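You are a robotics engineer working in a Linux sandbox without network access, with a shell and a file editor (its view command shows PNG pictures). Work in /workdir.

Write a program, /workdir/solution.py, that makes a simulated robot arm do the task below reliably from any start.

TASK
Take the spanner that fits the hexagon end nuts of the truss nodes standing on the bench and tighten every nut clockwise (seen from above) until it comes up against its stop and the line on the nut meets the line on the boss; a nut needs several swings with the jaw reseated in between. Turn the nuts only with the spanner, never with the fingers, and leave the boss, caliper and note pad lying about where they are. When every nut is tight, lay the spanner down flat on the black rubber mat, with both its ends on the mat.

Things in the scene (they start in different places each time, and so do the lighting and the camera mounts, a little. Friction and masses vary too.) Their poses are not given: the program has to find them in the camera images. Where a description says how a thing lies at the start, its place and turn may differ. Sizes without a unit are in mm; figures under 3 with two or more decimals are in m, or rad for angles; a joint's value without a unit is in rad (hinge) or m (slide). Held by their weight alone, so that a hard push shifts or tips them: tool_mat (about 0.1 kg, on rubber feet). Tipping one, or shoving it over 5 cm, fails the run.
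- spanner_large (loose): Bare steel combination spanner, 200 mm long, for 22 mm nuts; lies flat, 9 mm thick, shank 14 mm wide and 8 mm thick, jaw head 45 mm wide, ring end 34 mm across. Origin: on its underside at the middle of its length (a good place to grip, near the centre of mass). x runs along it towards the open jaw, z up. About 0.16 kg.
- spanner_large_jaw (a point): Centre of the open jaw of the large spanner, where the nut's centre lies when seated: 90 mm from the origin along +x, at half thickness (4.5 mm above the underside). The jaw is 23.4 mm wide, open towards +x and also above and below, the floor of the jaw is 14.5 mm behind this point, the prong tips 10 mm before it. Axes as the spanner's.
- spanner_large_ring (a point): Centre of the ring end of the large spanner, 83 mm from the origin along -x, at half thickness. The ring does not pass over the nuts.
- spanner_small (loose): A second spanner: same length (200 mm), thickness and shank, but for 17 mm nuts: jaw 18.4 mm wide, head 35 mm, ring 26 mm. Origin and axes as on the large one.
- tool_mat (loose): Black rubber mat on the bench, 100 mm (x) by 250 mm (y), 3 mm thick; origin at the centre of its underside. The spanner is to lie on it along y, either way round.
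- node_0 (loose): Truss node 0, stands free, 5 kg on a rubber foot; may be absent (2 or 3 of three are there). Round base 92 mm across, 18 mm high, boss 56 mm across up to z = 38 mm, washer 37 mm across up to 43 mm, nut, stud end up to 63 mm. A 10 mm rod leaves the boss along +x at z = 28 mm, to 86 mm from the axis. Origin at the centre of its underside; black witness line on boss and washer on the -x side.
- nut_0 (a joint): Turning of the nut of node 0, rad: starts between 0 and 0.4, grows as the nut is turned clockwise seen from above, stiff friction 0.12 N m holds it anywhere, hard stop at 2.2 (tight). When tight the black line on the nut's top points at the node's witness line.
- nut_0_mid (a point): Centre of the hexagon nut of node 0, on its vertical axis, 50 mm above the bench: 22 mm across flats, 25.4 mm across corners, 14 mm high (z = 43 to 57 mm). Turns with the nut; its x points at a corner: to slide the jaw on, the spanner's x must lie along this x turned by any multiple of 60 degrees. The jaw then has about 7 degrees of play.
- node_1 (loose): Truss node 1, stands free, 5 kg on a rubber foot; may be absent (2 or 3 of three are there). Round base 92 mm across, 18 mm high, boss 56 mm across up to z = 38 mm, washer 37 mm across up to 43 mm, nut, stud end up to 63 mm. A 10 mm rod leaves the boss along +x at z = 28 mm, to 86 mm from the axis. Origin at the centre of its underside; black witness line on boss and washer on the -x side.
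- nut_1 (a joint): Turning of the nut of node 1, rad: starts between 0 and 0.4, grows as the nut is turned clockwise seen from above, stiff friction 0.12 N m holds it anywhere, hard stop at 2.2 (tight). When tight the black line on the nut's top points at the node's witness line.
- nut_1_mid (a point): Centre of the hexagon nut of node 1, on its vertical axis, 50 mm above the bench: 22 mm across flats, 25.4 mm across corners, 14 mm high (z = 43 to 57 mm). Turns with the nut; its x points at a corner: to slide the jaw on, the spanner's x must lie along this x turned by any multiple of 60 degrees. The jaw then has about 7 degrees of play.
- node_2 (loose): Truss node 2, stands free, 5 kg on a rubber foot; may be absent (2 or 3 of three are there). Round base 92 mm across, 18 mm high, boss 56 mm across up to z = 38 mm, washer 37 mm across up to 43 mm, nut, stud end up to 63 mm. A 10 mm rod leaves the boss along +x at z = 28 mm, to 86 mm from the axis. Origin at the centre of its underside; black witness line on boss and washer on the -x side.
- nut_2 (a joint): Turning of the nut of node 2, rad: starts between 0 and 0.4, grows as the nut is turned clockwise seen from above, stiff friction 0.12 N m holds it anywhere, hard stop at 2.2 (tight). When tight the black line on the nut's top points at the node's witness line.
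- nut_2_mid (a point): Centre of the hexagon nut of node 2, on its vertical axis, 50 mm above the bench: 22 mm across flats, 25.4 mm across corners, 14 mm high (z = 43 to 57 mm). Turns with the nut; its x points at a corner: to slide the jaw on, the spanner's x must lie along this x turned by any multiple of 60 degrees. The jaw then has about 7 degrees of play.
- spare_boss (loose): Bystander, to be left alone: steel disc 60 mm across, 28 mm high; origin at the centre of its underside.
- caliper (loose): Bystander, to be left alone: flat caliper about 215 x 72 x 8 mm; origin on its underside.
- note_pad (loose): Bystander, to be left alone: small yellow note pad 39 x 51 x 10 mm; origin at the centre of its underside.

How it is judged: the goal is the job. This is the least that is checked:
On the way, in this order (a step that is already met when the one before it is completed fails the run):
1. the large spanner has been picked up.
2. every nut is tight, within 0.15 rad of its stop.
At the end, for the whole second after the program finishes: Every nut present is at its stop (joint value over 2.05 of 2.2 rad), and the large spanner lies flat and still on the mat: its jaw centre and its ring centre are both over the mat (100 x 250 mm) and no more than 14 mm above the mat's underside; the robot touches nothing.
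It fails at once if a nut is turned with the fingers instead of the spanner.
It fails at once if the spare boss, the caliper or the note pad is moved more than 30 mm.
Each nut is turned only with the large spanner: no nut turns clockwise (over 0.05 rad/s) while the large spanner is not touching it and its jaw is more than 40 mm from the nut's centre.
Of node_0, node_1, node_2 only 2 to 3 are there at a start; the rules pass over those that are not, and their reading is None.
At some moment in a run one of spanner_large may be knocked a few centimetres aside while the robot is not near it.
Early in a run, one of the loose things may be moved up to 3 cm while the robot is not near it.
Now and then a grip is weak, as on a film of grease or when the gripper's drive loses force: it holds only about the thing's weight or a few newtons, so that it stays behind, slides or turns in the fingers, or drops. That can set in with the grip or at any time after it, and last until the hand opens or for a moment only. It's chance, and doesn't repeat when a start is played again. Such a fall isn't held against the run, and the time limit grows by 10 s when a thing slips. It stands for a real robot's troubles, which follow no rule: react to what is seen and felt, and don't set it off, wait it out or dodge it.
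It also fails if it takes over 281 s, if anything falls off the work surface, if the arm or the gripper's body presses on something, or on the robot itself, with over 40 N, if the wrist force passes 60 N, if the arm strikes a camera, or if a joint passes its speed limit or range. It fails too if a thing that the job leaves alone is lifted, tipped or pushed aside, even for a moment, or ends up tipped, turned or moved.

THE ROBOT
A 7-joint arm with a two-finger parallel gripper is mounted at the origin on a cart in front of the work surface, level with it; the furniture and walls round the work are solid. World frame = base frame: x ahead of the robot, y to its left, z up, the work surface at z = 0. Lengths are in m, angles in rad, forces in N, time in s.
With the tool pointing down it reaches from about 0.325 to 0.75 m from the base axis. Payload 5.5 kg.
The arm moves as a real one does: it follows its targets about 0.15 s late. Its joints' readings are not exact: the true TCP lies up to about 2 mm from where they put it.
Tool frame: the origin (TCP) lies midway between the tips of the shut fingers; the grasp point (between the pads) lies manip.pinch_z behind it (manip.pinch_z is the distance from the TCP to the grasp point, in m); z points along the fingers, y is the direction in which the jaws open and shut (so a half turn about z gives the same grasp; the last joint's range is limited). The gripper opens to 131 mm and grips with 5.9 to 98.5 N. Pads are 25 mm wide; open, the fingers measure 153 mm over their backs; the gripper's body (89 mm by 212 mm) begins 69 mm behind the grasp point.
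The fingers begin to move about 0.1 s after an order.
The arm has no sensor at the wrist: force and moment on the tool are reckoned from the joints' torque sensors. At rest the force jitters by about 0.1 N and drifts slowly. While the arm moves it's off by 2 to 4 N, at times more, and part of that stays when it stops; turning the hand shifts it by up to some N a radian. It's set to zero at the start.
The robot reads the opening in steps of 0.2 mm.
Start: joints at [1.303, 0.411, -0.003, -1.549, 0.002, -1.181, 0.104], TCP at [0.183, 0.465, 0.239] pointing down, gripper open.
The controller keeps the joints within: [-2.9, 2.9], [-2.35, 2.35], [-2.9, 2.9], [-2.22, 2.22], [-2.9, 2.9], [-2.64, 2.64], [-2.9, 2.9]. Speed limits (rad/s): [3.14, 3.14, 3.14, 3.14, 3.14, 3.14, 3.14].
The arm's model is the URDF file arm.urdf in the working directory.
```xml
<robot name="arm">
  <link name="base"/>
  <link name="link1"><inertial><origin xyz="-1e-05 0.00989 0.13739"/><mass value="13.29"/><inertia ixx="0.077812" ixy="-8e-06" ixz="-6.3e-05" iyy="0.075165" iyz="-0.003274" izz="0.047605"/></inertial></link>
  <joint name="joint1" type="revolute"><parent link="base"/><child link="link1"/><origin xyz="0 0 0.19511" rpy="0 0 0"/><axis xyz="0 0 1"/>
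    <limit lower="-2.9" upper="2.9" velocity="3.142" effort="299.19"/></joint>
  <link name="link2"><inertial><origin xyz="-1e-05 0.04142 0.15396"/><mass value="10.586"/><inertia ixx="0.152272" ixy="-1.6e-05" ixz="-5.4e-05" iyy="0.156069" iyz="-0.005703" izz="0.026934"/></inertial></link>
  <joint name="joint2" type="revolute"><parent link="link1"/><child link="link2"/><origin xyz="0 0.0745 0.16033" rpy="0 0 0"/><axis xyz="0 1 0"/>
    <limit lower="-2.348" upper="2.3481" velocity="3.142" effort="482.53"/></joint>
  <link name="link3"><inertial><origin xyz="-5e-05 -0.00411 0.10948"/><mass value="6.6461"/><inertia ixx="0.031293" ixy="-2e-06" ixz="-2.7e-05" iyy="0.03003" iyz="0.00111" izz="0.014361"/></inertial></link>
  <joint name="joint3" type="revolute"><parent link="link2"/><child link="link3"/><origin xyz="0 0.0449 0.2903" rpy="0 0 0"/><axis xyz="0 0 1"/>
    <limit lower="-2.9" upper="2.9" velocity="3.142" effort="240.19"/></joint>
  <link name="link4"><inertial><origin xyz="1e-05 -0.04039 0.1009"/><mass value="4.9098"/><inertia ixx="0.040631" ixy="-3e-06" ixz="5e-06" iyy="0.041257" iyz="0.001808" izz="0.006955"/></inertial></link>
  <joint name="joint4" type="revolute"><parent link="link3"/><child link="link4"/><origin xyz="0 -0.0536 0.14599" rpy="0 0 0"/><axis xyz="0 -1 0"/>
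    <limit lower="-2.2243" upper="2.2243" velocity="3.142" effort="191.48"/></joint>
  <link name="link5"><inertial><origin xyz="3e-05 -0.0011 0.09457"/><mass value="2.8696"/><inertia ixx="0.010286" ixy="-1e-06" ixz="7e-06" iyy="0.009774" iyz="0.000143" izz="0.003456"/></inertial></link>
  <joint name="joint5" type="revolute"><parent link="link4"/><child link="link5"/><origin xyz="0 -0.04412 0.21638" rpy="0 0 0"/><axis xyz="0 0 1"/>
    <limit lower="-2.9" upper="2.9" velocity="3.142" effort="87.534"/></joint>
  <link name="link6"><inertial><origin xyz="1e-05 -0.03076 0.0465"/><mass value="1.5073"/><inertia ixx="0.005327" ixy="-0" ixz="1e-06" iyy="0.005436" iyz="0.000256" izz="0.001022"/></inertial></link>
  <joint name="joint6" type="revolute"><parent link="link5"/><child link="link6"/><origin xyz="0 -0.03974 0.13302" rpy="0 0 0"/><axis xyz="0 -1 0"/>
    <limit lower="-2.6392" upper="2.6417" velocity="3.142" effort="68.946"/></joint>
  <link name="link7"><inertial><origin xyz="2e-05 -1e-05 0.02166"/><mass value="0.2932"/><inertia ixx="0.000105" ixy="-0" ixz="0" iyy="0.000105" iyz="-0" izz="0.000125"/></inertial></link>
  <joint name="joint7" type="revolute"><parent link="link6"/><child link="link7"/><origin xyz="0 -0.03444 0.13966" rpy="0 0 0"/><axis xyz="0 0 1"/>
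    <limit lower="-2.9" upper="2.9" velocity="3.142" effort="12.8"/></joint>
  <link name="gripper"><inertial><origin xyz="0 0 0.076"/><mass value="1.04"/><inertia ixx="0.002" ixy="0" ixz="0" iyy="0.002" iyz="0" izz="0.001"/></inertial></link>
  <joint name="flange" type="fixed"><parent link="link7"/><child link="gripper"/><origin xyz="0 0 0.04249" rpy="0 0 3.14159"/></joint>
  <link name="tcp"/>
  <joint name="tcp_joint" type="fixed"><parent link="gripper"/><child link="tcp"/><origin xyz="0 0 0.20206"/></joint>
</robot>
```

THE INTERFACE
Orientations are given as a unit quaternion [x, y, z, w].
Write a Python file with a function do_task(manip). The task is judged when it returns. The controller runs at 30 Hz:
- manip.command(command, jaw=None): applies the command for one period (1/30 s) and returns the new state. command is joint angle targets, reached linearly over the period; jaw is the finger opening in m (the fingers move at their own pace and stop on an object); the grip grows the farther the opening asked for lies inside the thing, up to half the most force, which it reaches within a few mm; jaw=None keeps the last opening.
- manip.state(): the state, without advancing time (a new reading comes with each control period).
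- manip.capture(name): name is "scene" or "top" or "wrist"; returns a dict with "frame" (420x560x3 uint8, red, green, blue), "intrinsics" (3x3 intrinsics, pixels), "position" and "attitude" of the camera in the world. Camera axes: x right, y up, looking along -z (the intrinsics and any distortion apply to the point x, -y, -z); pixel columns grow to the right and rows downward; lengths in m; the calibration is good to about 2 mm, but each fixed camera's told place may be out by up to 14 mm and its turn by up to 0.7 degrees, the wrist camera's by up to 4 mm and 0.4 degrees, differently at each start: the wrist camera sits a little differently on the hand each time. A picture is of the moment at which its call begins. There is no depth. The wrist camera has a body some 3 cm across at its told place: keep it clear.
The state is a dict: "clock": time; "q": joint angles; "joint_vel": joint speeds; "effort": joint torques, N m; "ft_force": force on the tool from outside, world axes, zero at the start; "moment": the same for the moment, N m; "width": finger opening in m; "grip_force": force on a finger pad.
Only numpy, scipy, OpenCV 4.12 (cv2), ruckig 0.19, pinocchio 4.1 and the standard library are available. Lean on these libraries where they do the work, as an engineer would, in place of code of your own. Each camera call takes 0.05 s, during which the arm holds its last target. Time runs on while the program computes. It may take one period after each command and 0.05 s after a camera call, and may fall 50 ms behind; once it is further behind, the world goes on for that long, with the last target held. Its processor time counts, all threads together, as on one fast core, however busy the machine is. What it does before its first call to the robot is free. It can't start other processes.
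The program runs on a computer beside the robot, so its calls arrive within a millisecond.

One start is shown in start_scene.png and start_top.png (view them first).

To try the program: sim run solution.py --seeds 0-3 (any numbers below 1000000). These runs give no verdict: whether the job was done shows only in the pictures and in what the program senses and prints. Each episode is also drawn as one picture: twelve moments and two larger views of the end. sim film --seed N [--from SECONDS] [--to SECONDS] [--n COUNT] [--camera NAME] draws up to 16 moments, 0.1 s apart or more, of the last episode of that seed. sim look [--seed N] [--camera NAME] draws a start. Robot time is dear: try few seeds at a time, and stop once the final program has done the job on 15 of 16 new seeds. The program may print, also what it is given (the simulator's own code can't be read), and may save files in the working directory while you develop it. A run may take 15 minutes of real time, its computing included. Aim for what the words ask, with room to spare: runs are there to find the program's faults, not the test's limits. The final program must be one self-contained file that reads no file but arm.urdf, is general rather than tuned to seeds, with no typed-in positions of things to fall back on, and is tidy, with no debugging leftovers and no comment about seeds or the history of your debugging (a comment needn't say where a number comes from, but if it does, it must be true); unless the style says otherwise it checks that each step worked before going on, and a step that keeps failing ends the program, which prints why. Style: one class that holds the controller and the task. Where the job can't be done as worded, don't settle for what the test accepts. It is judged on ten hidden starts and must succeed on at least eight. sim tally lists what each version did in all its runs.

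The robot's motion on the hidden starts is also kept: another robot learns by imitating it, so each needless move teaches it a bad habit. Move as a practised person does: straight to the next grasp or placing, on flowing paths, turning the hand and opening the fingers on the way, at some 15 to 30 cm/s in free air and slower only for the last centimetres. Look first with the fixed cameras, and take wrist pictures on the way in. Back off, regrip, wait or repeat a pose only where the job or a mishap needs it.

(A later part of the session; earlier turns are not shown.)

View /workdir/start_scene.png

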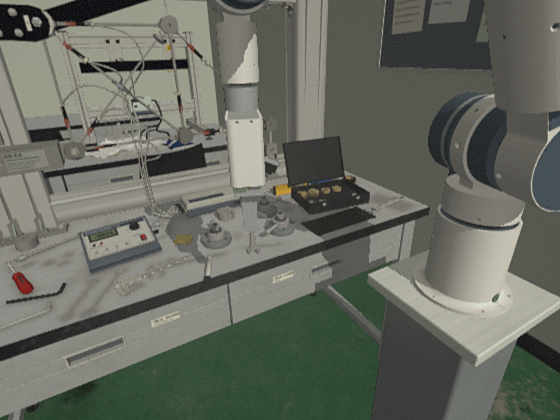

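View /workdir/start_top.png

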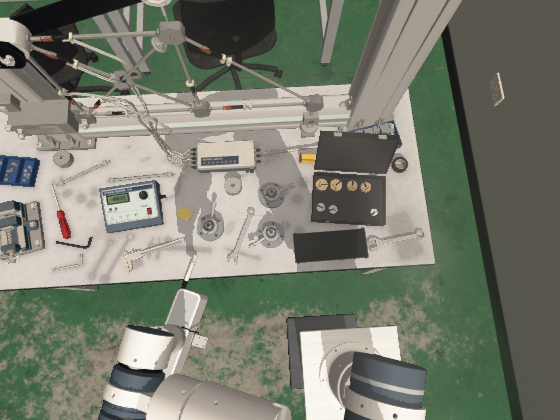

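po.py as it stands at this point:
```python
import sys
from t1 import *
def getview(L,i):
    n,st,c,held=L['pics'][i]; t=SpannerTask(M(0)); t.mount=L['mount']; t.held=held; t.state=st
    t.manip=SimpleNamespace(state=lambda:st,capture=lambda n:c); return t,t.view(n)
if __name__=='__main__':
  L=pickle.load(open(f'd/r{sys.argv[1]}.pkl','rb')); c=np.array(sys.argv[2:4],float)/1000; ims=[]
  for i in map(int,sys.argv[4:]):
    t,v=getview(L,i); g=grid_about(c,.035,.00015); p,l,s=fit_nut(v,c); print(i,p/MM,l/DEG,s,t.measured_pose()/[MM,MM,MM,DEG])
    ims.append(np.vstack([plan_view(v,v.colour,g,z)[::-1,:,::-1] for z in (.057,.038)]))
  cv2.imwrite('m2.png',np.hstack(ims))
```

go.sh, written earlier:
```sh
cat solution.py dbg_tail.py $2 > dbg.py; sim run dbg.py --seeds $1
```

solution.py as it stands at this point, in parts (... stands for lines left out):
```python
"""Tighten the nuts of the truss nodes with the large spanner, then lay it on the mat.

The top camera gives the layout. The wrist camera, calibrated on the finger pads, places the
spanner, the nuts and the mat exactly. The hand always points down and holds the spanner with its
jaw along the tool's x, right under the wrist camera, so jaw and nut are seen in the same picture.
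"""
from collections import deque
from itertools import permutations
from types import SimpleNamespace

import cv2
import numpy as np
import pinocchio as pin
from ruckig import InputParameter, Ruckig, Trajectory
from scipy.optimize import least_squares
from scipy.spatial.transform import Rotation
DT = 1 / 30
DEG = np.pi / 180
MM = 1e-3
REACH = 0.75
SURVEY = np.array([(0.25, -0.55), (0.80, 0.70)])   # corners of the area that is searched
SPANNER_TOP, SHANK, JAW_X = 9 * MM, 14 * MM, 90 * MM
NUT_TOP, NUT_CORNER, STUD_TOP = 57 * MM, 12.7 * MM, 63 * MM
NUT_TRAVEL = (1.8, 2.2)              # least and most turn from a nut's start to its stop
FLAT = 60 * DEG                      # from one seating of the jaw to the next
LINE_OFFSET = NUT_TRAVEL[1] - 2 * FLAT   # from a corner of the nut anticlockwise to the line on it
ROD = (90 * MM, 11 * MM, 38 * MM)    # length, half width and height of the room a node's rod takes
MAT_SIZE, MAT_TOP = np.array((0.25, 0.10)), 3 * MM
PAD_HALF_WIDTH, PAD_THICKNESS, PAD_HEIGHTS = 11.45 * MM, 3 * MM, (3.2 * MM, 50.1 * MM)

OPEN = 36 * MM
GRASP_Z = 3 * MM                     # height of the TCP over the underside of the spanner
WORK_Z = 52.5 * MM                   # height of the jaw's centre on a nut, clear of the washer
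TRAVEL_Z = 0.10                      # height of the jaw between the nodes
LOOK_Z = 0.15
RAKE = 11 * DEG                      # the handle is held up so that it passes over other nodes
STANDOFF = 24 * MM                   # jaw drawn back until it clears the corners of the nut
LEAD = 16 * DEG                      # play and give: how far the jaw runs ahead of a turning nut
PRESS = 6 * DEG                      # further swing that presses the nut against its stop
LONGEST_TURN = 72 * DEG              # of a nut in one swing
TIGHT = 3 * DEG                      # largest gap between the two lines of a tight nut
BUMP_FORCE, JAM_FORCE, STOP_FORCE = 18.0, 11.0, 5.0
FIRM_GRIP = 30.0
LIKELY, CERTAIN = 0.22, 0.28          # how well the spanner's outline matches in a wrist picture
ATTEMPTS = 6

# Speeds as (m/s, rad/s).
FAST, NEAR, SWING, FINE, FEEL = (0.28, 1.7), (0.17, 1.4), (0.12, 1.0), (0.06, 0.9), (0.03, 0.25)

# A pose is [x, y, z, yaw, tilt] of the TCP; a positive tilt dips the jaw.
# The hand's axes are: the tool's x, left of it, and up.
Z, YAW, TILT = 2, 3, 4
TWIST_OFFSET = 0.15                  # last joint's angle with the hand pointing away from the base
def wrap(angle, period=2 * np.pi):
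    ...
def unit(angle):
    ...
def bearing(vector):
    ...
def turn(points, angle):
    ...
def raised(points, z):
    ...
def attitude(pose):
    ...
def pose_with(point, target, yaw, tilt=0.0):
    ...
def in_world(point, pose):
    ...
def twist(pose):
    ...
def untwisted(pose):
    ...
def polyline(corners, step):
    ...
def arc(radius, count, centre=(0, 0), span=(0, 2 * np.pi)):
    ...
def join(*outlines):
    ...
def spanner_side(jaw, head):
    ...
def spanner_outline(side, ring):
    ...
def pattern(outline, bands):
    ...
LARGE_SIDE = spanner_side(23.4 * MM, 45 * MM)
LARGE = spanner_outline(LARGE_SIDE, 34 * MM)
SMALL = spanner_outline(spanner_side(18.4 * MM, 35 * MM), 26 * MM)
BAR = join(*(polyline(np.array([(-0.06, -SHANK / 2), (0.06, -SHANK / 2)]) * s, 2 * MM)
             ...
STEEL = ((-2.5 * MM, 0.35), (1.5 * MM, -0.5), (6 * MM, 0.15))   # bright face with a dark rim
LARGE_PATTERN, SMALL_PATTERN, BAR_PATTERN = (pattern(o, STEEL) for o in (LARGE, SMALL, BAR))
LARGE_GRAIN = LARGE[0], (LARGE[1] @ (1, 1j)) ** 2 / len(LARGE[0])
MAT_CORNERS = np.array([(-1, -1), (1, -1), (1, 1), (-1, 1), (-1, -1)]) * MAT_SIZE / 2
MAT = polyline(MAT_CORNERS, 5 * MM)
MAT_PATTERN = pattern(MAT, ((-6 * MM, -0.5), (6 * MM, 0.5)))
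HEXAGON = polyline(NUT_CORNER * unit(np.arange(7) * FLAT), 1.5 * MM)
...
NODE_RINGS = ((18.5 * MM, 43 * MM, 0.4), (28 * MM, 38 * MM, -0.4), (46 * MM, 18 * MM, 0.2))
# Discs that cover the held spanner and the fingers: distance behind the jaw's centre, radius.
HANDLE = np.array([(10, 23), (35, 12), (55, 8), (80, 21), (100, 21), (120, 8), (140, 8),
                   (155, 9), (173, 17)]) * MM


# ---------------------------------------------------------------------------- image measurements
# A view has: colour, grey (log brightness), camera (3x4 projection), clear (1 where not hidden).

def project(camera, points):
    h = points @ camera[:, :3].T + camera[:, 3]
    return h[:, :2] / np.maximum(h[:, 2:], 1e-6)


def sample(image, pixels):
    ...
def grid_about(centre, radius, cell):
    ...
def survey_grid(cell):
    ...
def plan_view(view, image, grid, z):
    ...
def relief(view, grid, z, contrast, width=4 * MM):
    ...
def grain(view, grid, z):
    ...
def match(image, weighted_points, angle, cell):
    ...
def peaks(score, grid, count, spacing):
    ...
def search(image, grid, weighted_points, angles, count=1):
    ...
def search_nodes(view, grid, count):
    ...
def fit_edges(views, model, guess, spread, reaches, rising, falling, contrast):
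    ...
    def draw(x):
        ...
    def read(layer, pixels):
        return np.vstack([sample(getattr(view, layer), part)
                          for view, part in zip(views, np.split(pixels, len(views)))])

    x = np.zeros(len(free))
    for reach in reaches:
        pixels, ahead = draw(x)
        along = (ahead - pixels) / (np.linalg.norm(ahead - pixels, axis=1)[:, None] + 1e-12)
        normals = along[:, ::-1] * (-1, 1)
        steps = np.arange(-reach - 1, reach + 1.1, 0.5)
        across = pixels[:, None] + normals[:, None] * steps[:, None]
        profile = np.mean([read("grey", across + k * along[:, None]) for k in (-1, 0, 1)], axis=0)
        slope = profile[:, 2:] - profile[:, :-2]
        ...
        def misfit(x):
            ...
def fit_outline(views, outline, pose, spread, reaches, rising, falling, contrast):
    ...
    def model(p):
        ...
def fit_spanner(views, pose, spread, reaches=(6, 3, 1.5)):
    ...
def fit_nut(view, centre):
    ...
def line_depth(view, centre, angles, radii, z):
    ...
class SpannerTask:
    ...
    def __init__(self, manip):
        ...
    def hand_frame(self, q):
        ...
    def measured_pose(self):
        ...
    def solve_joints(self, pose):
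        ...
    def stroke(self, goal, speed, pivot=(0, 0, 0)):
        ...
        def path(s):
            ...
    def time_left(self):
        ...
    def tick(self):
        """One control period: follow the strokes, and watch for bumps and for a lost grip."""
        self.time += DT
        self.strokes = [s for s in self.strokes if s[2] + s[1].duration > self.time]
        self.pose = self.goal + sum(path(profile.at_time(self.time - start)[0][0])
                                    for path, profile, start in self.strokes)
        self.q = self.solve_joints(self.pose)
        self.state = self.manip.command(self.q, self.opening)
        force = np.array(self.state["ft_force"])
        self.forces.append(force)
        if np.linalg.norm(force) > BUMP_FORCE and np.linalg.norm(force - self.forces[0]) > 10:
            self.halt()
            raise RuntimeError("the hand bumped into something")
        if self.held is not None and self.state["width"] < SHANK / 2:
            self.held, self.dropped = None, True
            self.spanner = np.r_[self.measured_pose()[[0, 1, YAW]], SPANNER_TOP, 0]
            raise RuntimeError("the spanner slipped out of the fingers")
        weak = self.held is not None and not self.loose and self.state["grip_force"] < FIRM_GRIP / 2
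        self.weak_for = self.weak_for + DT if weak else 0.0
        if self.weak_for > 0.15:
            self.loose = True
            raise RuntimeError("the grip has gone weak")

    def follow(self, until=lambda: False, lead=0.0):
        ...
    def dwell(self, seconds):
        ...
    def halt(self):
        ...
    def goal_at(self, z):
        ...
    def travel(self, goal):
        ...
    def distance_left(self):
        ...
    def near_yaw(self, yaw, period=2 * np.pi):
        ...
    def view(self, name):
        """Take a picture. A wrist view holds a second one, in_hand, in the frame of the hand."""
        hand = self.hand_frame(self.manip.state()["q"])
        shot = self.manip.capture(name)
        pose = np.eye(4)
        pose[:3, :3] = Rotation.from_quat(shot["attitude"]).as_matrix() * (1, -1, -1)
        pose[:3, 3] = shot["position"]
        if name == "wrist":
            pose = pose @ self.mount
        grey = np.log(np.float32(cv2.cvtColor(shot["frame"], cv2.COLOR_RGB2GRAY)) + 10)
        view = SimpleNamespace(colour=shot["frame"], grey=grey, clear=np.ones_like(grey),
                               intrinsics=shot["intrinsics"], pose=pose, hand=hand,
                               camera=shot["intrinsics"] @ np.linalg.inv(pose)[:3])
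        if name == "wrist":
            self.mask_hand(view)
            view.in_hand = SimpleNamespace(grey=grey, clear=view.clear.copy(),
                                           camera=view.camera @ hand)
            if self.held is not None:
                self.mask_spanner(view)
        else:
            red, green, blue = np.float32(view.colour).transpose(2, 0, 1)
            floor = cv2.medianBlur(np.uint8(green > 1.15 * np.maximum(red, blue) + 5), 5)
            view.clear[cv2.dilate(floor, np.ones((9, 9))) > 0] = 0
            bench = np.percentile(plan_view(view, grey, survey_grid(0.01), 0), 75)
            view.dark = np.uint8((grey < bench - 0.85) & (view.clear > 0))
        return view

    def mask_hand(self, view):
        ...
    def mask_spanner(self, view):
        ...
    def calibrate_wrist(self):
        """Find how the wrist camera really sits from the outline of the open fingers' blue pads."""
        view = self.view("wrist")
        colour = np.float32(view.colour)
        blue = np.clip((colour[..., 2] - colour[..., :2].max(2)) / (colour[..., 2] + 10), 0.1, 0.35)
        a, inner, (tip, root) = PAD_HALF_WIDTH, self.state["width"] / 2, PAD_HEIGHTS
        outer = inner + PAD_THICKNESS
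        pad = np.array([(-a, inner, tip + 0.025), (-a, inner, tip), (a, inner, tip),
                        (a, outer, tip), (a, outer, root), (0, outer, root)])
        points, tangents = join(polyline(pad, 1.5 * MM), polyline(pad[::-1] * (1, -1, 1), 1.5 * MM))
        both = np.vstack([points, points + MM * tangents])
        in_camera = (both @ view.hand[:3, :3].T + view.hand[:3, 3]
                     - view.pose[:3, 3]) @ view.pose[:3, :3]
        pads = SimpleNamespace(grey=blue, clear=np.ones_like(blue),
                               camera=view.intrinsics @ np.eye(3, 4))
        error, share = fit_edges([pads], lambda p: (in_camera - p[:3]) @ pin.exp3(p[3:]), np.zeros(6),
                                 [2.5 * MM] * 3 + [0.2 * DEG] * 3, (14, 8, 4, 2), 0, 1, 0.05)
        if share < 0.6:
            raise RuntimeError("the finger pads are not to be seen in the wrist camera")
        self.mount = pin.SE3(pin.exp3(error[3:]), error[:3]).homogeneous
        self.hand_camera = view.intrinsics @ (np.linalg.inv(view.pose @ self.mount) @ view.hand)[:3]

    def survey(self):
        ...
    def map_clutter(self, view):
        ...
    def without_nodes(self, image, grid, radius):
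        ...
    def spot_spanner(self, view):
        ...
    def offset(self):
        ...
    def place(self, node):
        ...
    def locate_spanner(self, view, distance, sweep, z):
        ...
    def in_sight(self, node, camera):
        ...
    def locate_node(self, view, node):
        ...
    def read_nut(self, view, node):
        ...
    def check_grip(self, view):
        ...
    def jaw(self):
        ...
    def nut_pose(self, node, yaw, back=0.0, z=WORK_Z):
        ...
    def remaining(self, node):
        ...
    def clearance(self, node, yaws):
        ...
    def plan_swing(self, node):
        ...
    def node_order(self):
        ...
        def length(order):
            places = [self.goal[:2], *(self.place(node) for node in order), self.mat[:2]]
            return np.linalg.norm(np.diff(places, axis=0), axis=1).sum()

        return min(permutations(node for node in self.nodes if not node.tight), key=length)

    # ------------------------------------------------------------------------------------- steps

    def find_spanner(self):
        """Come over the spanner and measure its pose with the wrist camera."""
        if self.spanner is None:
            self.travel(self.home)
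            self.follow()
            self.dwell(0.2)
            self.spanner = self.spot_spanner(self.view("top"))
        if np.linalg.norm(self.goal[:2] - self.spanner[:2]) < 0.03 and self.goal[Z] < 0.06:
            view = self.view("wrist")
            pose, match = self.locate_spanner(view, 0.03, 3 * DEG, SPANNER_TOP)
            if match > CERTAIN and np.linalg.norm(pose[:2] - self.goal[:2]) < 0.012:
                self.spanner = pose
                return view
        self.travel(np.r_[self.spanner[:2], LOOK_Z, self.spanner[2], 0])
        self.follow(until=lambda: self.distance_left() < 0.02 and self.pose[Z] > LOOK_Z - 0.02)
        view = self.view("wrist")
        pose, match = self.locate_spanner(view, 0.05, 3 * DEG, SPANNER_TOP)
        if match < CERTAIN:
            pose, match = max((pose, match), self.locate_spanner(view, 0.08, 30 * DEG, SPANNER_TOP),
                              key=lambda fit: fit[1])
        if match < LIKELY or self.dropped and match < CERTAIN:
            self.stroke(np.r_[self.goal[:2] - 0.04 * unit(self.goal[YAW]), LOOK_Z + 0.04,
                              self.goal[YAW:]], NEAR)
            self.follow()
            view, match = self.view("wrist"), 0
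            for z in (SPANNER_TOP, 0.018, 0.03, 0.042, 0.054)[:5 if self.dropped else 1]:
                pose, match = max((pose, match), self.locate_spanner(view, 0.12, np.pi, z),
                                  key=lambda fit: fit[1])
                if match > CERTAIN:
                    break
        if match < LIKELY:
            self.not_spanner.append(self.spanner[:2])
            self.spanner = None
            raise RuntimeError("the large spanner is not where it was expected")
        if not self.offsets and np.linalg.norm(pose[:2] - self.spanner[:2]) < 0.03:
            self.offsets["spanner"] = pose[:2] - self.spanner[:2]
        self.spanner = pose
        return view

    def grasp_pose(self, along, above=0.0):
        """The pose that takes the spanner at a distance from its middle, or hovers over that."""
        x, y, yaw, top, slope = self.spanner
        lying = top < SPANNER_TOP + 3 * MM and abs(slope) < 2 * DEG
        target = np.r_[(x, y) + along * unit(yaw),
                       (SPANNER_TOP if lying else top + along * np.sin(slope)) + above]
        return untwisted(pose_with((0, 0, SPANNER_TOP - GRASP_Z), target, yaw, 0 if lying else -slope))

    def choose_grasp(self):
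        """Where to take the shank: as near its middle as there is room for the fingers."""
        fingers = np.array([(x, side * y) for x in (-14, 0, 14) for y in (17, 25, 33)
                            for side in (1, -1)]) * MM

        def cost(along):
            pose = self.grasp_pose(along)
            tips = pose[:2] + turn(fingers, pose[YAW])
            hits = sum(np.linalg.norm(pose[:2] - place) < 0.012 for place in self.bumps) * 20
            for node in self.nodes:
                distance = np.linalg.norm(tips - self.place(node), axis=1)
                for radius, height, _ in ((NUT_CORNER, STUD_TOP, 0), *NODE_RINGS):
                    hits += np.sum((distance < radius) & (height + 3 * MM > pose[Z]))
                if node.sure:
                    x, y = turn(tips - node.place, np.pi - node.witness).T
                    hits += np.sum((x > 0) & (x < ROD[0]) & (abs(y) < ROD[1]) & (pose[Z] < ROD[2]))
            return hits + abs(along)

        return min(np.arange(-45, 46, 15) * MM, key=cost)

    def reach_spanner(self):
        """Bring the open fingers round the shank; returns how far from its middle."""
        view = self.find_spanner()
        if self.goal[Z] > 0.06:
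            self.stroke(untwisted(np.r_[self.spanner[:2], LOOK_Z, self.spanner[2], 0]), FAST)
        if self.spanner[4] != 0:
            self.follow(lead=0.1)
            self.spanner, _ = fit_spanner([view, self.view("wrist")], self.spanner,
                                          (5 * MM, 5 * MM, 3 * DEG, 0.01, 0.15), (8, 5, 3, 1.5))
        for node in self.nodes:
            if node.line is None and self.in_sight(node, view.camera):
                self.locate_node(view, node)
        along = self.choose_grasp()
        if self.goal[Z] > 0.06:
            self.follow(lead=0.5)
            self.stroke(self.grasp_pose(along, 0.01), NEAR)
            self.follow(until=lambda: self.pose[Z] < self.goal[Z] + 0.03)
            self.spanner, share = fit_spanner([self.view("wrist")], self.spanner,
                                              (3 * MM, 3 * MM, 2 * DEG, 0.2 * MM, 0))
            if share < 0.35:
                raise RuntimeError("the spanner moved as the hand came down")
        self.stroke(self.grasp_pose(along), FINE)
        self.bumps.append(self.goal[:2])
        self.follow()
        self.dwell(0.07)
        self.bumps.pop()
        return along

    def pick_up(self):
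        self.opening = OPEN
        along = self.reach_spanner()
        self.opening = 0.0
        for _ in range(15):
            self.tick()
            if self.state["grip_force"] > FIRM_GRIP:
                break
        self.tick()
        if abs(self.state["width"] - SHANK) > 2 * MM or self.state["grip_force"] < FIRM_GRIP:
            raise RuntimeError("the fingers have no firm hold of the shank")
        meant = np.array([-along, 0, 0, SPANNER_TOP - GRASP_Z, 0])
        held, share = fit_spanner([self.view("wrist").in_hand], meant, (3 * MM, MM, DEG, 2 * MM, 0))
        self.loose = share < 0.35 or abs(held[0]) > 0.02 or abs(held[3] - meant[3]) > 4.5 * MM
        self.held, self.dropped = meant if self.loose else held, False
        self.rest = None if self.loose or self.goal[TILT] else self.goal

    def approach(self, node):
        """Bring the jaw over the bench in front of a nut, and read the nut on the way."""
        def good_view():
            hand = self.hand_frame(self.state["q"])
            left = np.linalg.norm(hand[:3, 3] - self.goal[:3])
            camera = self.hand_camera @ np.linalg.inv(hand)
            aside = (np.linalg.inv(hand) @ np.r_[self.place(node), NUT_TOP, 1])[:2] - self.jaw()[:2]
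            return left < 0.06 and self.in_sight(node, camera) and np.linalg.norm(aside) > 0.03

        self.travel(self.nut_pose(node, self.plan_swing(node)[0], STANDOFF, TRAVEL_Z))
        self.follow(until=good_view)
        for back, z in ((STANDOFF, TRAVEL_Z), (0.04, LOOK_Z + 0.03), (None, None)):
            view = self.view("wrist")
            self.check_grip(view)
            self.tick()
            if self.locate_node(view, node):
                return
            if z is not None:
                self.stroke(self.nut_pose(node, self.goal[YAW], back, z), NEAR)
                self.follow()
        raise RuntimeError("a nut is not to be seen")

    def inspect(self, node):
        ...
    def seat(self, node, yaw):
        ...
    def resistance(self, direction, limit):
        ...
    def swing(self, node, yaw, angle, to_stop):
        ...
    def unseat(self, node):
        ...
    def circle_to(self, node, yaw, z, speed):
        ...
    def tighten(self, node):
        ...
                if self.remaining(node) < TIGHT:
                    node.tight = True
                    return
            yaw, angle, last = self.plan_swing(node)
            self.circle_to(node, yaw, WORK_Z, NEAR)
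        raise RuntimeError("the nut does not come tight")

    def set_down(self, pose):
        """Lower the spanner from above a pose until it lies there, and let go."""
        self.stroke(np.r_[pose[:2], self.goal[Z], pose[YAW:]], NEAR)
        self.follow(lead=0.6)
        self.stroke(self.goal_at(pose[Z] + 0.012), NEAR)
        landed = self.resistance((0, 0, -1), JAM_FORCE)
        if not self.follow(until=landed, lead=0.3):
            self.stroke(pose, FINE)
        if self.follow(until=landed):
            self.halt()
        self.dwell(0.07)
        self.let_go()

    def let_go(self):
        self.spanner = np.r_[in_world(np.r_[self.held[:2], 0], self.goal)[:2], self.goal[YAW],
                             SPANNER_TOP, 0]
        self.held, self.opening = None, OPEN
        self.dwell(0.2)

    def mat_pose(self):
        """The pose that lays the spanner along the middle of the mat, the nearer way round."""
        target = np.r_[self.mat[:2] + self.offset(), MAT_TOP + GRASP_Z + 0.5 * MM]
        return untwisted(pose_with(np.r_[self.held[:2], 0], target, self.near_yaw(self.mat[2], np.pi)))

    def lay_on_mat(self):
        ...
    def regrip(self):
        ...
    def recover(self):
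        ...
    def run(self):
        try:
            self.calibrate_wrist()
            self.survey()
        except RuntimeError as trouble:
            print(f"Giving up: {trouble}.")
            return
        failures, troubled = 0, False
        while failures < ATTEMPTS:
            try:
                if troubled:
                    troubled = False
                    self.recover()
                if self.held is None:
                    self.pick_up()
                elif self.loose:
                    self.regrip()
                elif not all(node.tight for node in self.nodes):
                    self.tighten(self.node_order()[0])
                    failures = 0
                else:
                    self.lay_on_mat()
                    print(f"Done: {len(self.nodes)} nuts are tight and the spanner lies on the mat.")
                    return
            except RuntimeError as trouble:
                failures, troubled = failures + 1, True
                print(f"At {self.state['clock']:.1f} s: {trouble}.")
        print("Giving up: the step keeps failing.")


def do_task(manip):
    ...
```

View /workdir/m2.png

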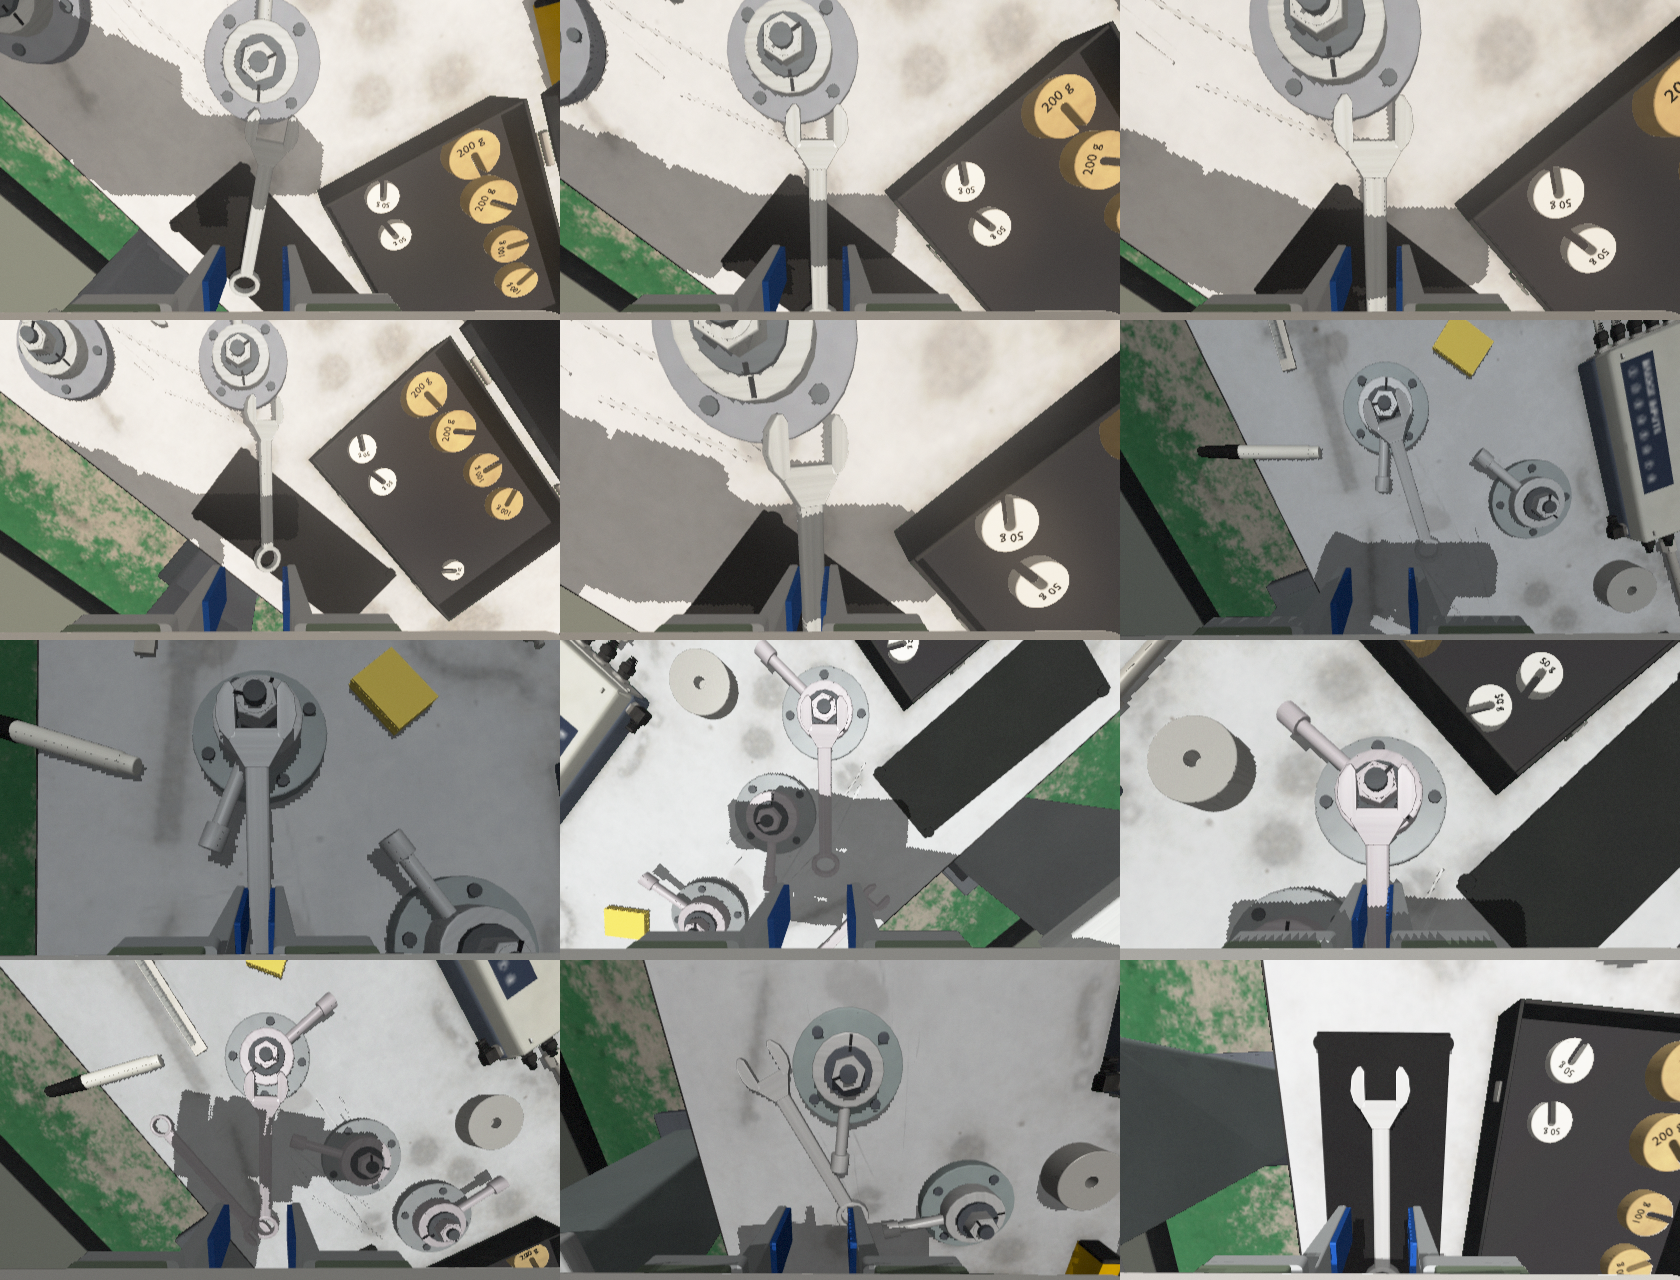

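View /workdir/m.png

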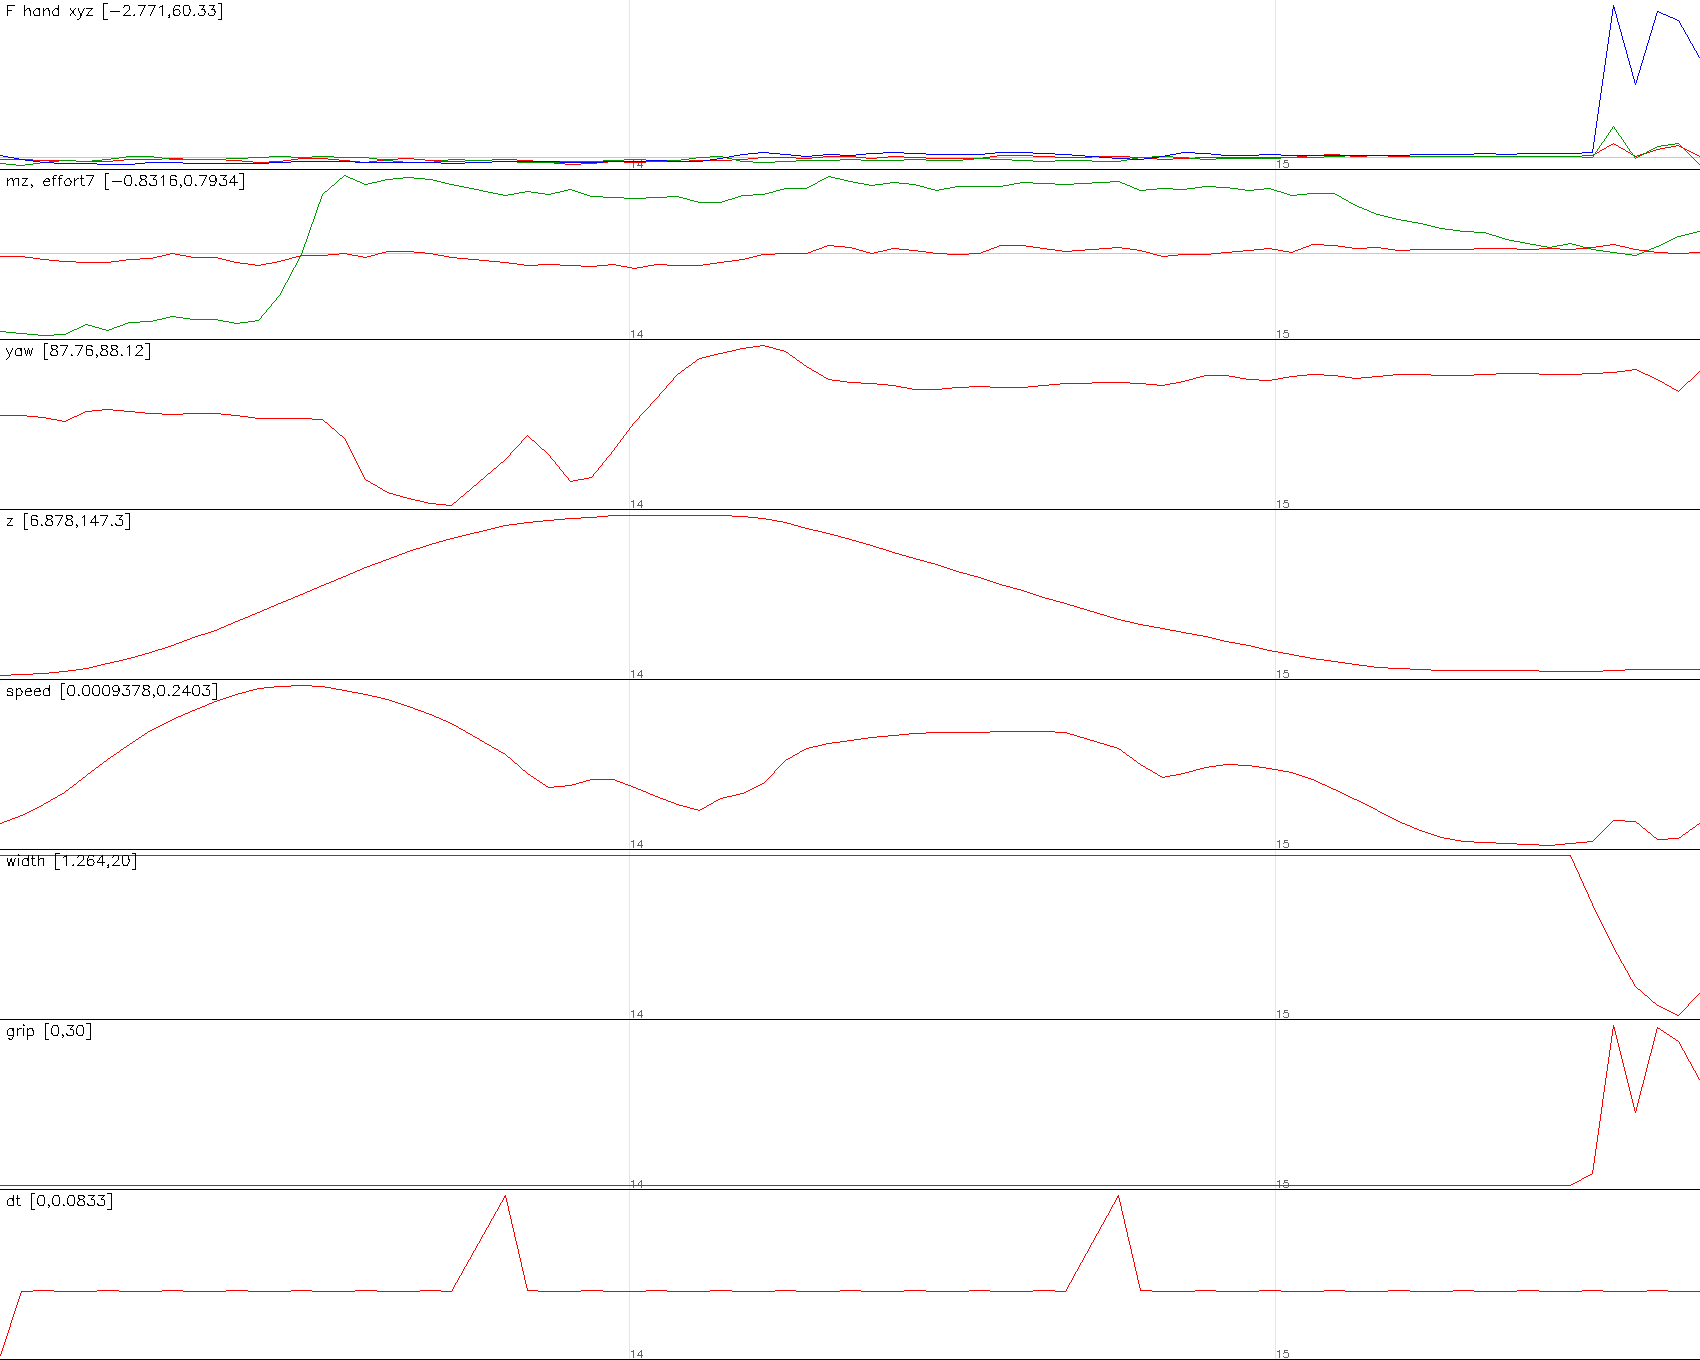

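```bash
cd /workdir; python - <<'E'
s=open('solution.py').read()
def between(a,b,new):
    global s
    i=s.index(a); j=s.index(b,i); s=s[:i]+new+s[j:]
def rep(a,b):
    global s
    assert a in s,a
    s=s.replace(a,b)
rep('''read("grey", across + k * along[:, None]) for k in (-1, 0, 1)], axis=0)
        slope = profile[:, 2:] - profile[:, :-2]''','''read("light", across + k * along[:, None]) for k in (-1, 0, 1)], axis=0)
        slope = (profile[:, 2:] - profile[:, :-2]) / (profile.mean(1)[:, None] + 1e-6)''')
rep("""        grey = np.log(np.float32(cv2.cvtColor(shot["frame"], cv2.COLOR_RGB2GRAY)) + 10)
        view = SimpleNamespace(colour=shot["frame"], grey=grey, clear=np.ones_like(grey),
""","""        light = np.float32(cv2.cvtColor(shot["frame"], cv2.COLOR_RGB2GRAY)) + 10
        grey = np.log(light)
        view = SimpleNamespace(colour=shot["frame"], light=light, grey=grey, clear=np.ones_like(grey),
""")
rep("SimpleNamespace(grey=grey, clear=view.clear.copy()","SimpleNamespace(light=light, clear=view.clear.copy()")
rep("SimpleNamespace(grey=blue,","SimpleNamespace(light=blue,"); rep("(14, 8, 4, 2), 0, 1, 0.05)","(14, 8, 4, 2), 0, 1, 0.2)")
rep("# A view has: colour, grey (log brightness), camera (3x4 projection), clear (1 where not hidden).","# A view has: colour, light (brightness), grey (its logarithm), clear (1 where nothing hides the\n# scene) and camera (3x4 projection).")
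rep("""        if np.linalg.norm(force) > BUMP_FORCE and np.linalg.norm(force - self.forces[0]) > 10:""","""        if np.linalg.norm(force) > max(BUMP_FORCE, np.linalg.norm(self.forces[0]) + 8):""")
rep("""self.state["width"] < SHANK / 2:""","""self.state["width"] < (SHANK + SHUT) / 2:""")
rep("OPEN = 36 * MM","OPEN, SHUT = 36 * MM, 9 * MM")
between("    def find_spanner","    def choose_grasp",'''    def find_spanner(self):
        """Come over the spanner and measure its pose with the wrist camera; returns the view."""
        if self.spanner is None:
            self.travel(self.home)
            self.follow()
            self.dwell(0.2)
            self.spanner = self.spot_spanner(self.view("top"))
        if np.linalg.norm(self.goal[:2] - self.spanner[:2]) < 0.03 and self.goal[Z] < 0.035:
            view = self.view("wrist")
            pose, match = self.locate_spanner(view, 0.03, 3 * DEG, SPANNER_TOP)
            if match > CERTAIN and np.linalg.norm(pose[:2] - self.goal[:2]) < 0.012:
                self.spanner, self.dropped = pose, False
                return view
        if self.dropped:
            over = np.r_[self.spanner[:2] - 0.04 * unit(self.spanner[2]), LOOK_Z + 0.03]
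            searches = [(0.12, sweep, z) for sweep in (45 * DEG, np.pi)
                        for z in (SPANNER_TOP, 0.018, 0.03, 0.042, 0.054)]
        else:
            over = np.r_[self.spanner[:2], LOOK_Z]
            searches = [(distance, sweep, SPANNER_TOP)
                        for distance, sweep in ((0.05, 3 * DEG), (0.08, 30 * DEG), (0.12, np.pi))]
        self.travel(np.r_[over, self.spanner[2], 0])
        self.follow(until=lambda: self.distance_left() < 0.02 and self.pose[Z] > over[Z] - 0.02)
        view, pose, match = self.view("wrist"), None, 0
        for limits in searches:
            pose, match = max((pose, match), self.locate_spanner(view, *limits), key=lambda fit: fit[1])
            if match > CERTAIN:
                break
            self.follow()
        if match < LIKELY:
            self.not_spanner.append(self.spanner[:2])
            self.spanner = None
            raise RuntimeError("the large spanner is not where it was expected")
        if not self.offsets and not self.dropped:
            self.offsets["spanner"] = pose[:2] - self.spanner[:2]
        self.spanner = pose
        return view

    def grasp_pose(self, along, above=0.0):
        """The pose that takes the spanner at a distance from its middle, or hovers over that."""
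        x, y, yaw, top, slope = self.spanner
        place = (x, y) + along * unit(yaw)
        on_mat = np.abs(turn(place - self.mat[:2] - self.offset(), -self.mat[2])) < MAT_SIZE / 2
        height, tilt = SPANNER_TOP + on_mat.all() * MAT_TOP, 0.0
        propped = top + along * np.sin(slope) - 3 * MM     # a deep grasp, as this is less certain
        if self.dropped and propped > height:
            height, tilt = propped, -slope
        return untwisted(pose_with((0, 0, SPANNER_TOP - GRASP_Z), np.r_[place, height + above], yaw, tilt))

''')
between("    def reach_spanner","        self.stroke(self.grasp_pose(along), FINE)",'''    def reach_spanner(self):
        """Bring the open fingers round the shank; returns how far from its middle."""
        def look_again():
            views.append(self.view("wrist"))
            spread = (5 * MM, 5 * MM, 3 * DEG) + ((0.01, 0.15) if self.dropped else (MM, 0))
            self.spanner, share = fit_spanner(views if self.dropped else views[-1:], self.spanner, spread)
            if share < 0.3:
                raise RuntimeError("the spanner moved as the hand came down")

        views, overhead = [self.find_spanner()], self.goal[Z] > STUD_TOP
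        if overhead:
            self.stroke(untwisted(np.r_[self.spanner[:2], LOOK_Z, self.spanner[2], 0]), FAST)
            for node in self.nodes:
                if node.line is None and self.in_sight(node, views[0].camera):
                    self.locate_node(views[0], node)
        if self.dropped:
            self.follow(lead=0.1)
            look_again()
        along = self.choose_grasp() if overhead else 0.0
        if overhead:
            self.follow(lead=0.5)
            self.stroke(self.grasp_pose(along, 0.02 if self.dropped else 0.01), NEAR)
            self.follow(until=lambda: self.pose[Z] < self.goal[Z] + (0.005 if self.dropped else 0.03))
            look_again()
''')
between("        self.opening = 0.0\n        for _ in range(15)","        if abs(self.state[\"width\"] - SHANK)",'''        for self.opening in np.linspace(SHANK + 2 * MM, SHUT, 7):
            self.tick()
        for _ in range(12):
            if self.state["grip_force"] > FIRM_GRIP:
                break
            self.tick()
''')
between("        self.loose = share < 0.35","    def approach",'''        self.loose = share < 0.35 or abs(held[0]) > 0.018 or self.goal[TILT] != 0
        self.held = meant if share < 0.35 else held
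        self.rest = None if self.loose or self.dropped else self.goal
        self.dropped = False

''')
between("    def set_down","    def let_go",'''    def set_down(self, pose):
        """Lower the spanner from above a pose until it lies there, and let go."""
        self.stroke(np.r_[pose[:2], self.goal[Z], pose[YAW:]], NEAR)
        self.follow(lead=0.6)
        self.stroke(self.goal_at(pose[Z] + (0.04 if self.loose else 0.012)), NEAR)
        landed = self.resistance((0, 0, -1), JAM_FORCE - 2)
        if not self.follow(until=landed, lead=0.3):
            self.stroke(pose, FEEL if self.loose else FINE)
        if self.follow(until=landed):
            self.halt()
        self.let_go()

''')
rep("MAT_TOP + GRASP_Z + 0.5 * MM]","MAT_TOP + GRASP_Z + MM]")
rep("self.held, self.opening = None, OPEN\n        self.dwell(0.2)","self.held, self.opening = None, OPEN\n        self.dwell(0.25)")
rep("        failures, troubled = 0, False\n        while failures < ATTEMPTS:","        troubles, troubled = Counter(), False\n        while max(troubles.values(), default=0) < ATTEMPTS:")
rep("                    failures = 0\n","                    troubles.clear()\n")
rep("failures, troubled = failures + 1, True","troubles[str(trouble)] += 1\n                troubled = True")
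rep('''print("Giving up: the step keeps failing.")''','''print(f"Giving up after {ATTEMPTS} times: {troubles.most_common(1)[0][0]}.")''')
rep("import deque","import Counter, deque"); rep("ATTEMPTS = 6","ATTEMPTS = 5")
open('solution.py','w').write(s)
E
cat > t6.py <<'E'
from po import *
U=[MM,MM,DEG,MM,DEG]
for f,idx,g in (('i3890',[9,10],(419.4,-38.7,88,12,0)),('i2219',[13,14],(430.2,34.6,83.5,12,0)),('i1039',[6,7],(449.4,110,42,13,0)),('i2219',[9,10,11],(499.5,423.9,85.9,36.9,22)),('i7084',[9,10,11],(510,220.5,-46.3,46,19)),('i7084',[17,18,19],(446,336.3,52.9,34.7,9))):
    L=pickle.load(open(f'old/{f}.pkl','rb')); V=[getview(L,i)[1] for i in idx]; p=np.array(g)*U
    for k in range(1,len(V)+1):
        p,s=fit_spanner(V[:k],p,(5*MM,5*MM,3*DEG,.01,.15)); print(f,k,p/U,round(s,2))
for i in (0,1,5):
    t=SpannerTask(M(i)); t.calibrate_wrist(); print(t.mount[:3,3]/MM)
E
python t6.py; rm -f d/r*; sh go.sh 0-3 x2.py
```

```text
i3890 1 [419.401 -39.16   88.08   15.991   1.514] 0.98
i3890 2 [419.677 -39.034  88.052  15.26    0.956] 0.93
i2219 1 [430.075  34.266  83.486  13.62    2.022] 0.86
i2219 2 [430.261  34.369  83.482  13.548   1.868] 0.89
i1039 1 [451.922 111.914  41.654  22.986   4.713] 0.85
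i1039 2 [451.557 111.596  41.745  21.739   4.366] 0.88
i2219 1 [499.57  423.855  85.899  37.917  22.338] 0.71
i2219 2 [499.846 423.929  86.011  34.158  20.866] 0.66
i2219 3 [499.778 423.511  86.041  31.891  20.532] 0.66
i7084 1 [510.772 218.865 -47.222  55.079  27.412] 0.49
i7084 2 [511.915 218.997 -46.619  33.373  20.502] 0.66
i7084 3 [511.648 219.31  -46.612  32.022  20.431] 0.68
i7084 1 [445.962 336.285  52.889  34.678   8.991] 0.82
i7084 2 [445.839 336.261  52.813  35.131   8.759] 0.83
i7084 3 [445.807 336.252  52.887  34.66    8.633] 0.85
[-0.941 -1.09  -0.367]
[ 4.213 -0.816 -0.466]
[ 1.707  2.791 -3.38 ]
seed 0: ran (55.68 s, 1.32 s of it while the program computed)
  peaks (forces smoothed over 0.04 s; joint_speed as a share of its limit): {'wrist_N': 9.19, 'joint_speed': 0.55}
  printed:
    At 10.8 s: the grip has gone weak.
    At 11.0 s: the spanner slipped out of the fingers.
    At 45.5 s: the grip has gone weak.
    At 45.7 s: the spanner slipped out of the fingers.
    Done: 2 nuts are tight and the spanner lies on the mat.
    LOG 2219
seed 1: ran (70.93 s, 1.31 s of it while the program computed)
  peaks (forces smoothed over 0.04 s; joint_speed as a share of its limit): {'wrist_N': 11.35, 'joint_speed': 0.61}
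  printed:
    At 8.2 s: the spanner has shifted in the fingers.
    At 8.5 s: the spanner slipped out of the fingers.
    At 22.6 s: the grip has gone weak.
    At 22.8 s: the spanner slipped out of the fingers.
    At 27.1 s: the fingers have no firm hold of the shank.
    Done: 3 nuts are tight and the spanner lies on the mat.
    LOG 1039
seed 2: ran (57.43 s, 1.38 s of it while the program computed)
  peaks (forces smoothed over 0.04 s; joint_speed as a share of its limit): {'wrist_N': 10.08, 'joint_speed': 0.43}
  printed:
    At 5.8 s: the spanner has shifted in the fingers.
    At 6.0 s: the spanner slipped out of the fingers.
    At 20.5 s: the grip has gone weak.
    At 20.6 s: the spanner slipped out of the fingers.
    Done: 2 nuts are tight and the spanner lies on the mat.
    LOG 3890
seed 3: ran (74.04 s, 1.39 s of it while the program computed)
  peaks (forces smoothed over 0.04 s; joint_speed as a share of its limit): {'wrist_N': 17.46, 'joint_speed': 0.51}
  printed:
    At 12.5 s: the grip has gone weak.
    At 12.7 s: the spanner slipped out of the fingers.
    At 27.4 s: the grip has gone weak.
    At 27.6 s: the spanner slipped out of the fingers.
    Done: 3 nuts are tight and the spanner lies on the mat.
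    LOG 7084
seed 0 drawn, picture: /workdir/pics/film_33_0.png
seed 1 drawn, picture: /workdir/pics/film_33_1.png
seed 2 drawn, picture: /workdir/pics/film_33_2.png
seed 3 drawn, picture: /workdir/pics/film_33_3.png
4 run
```

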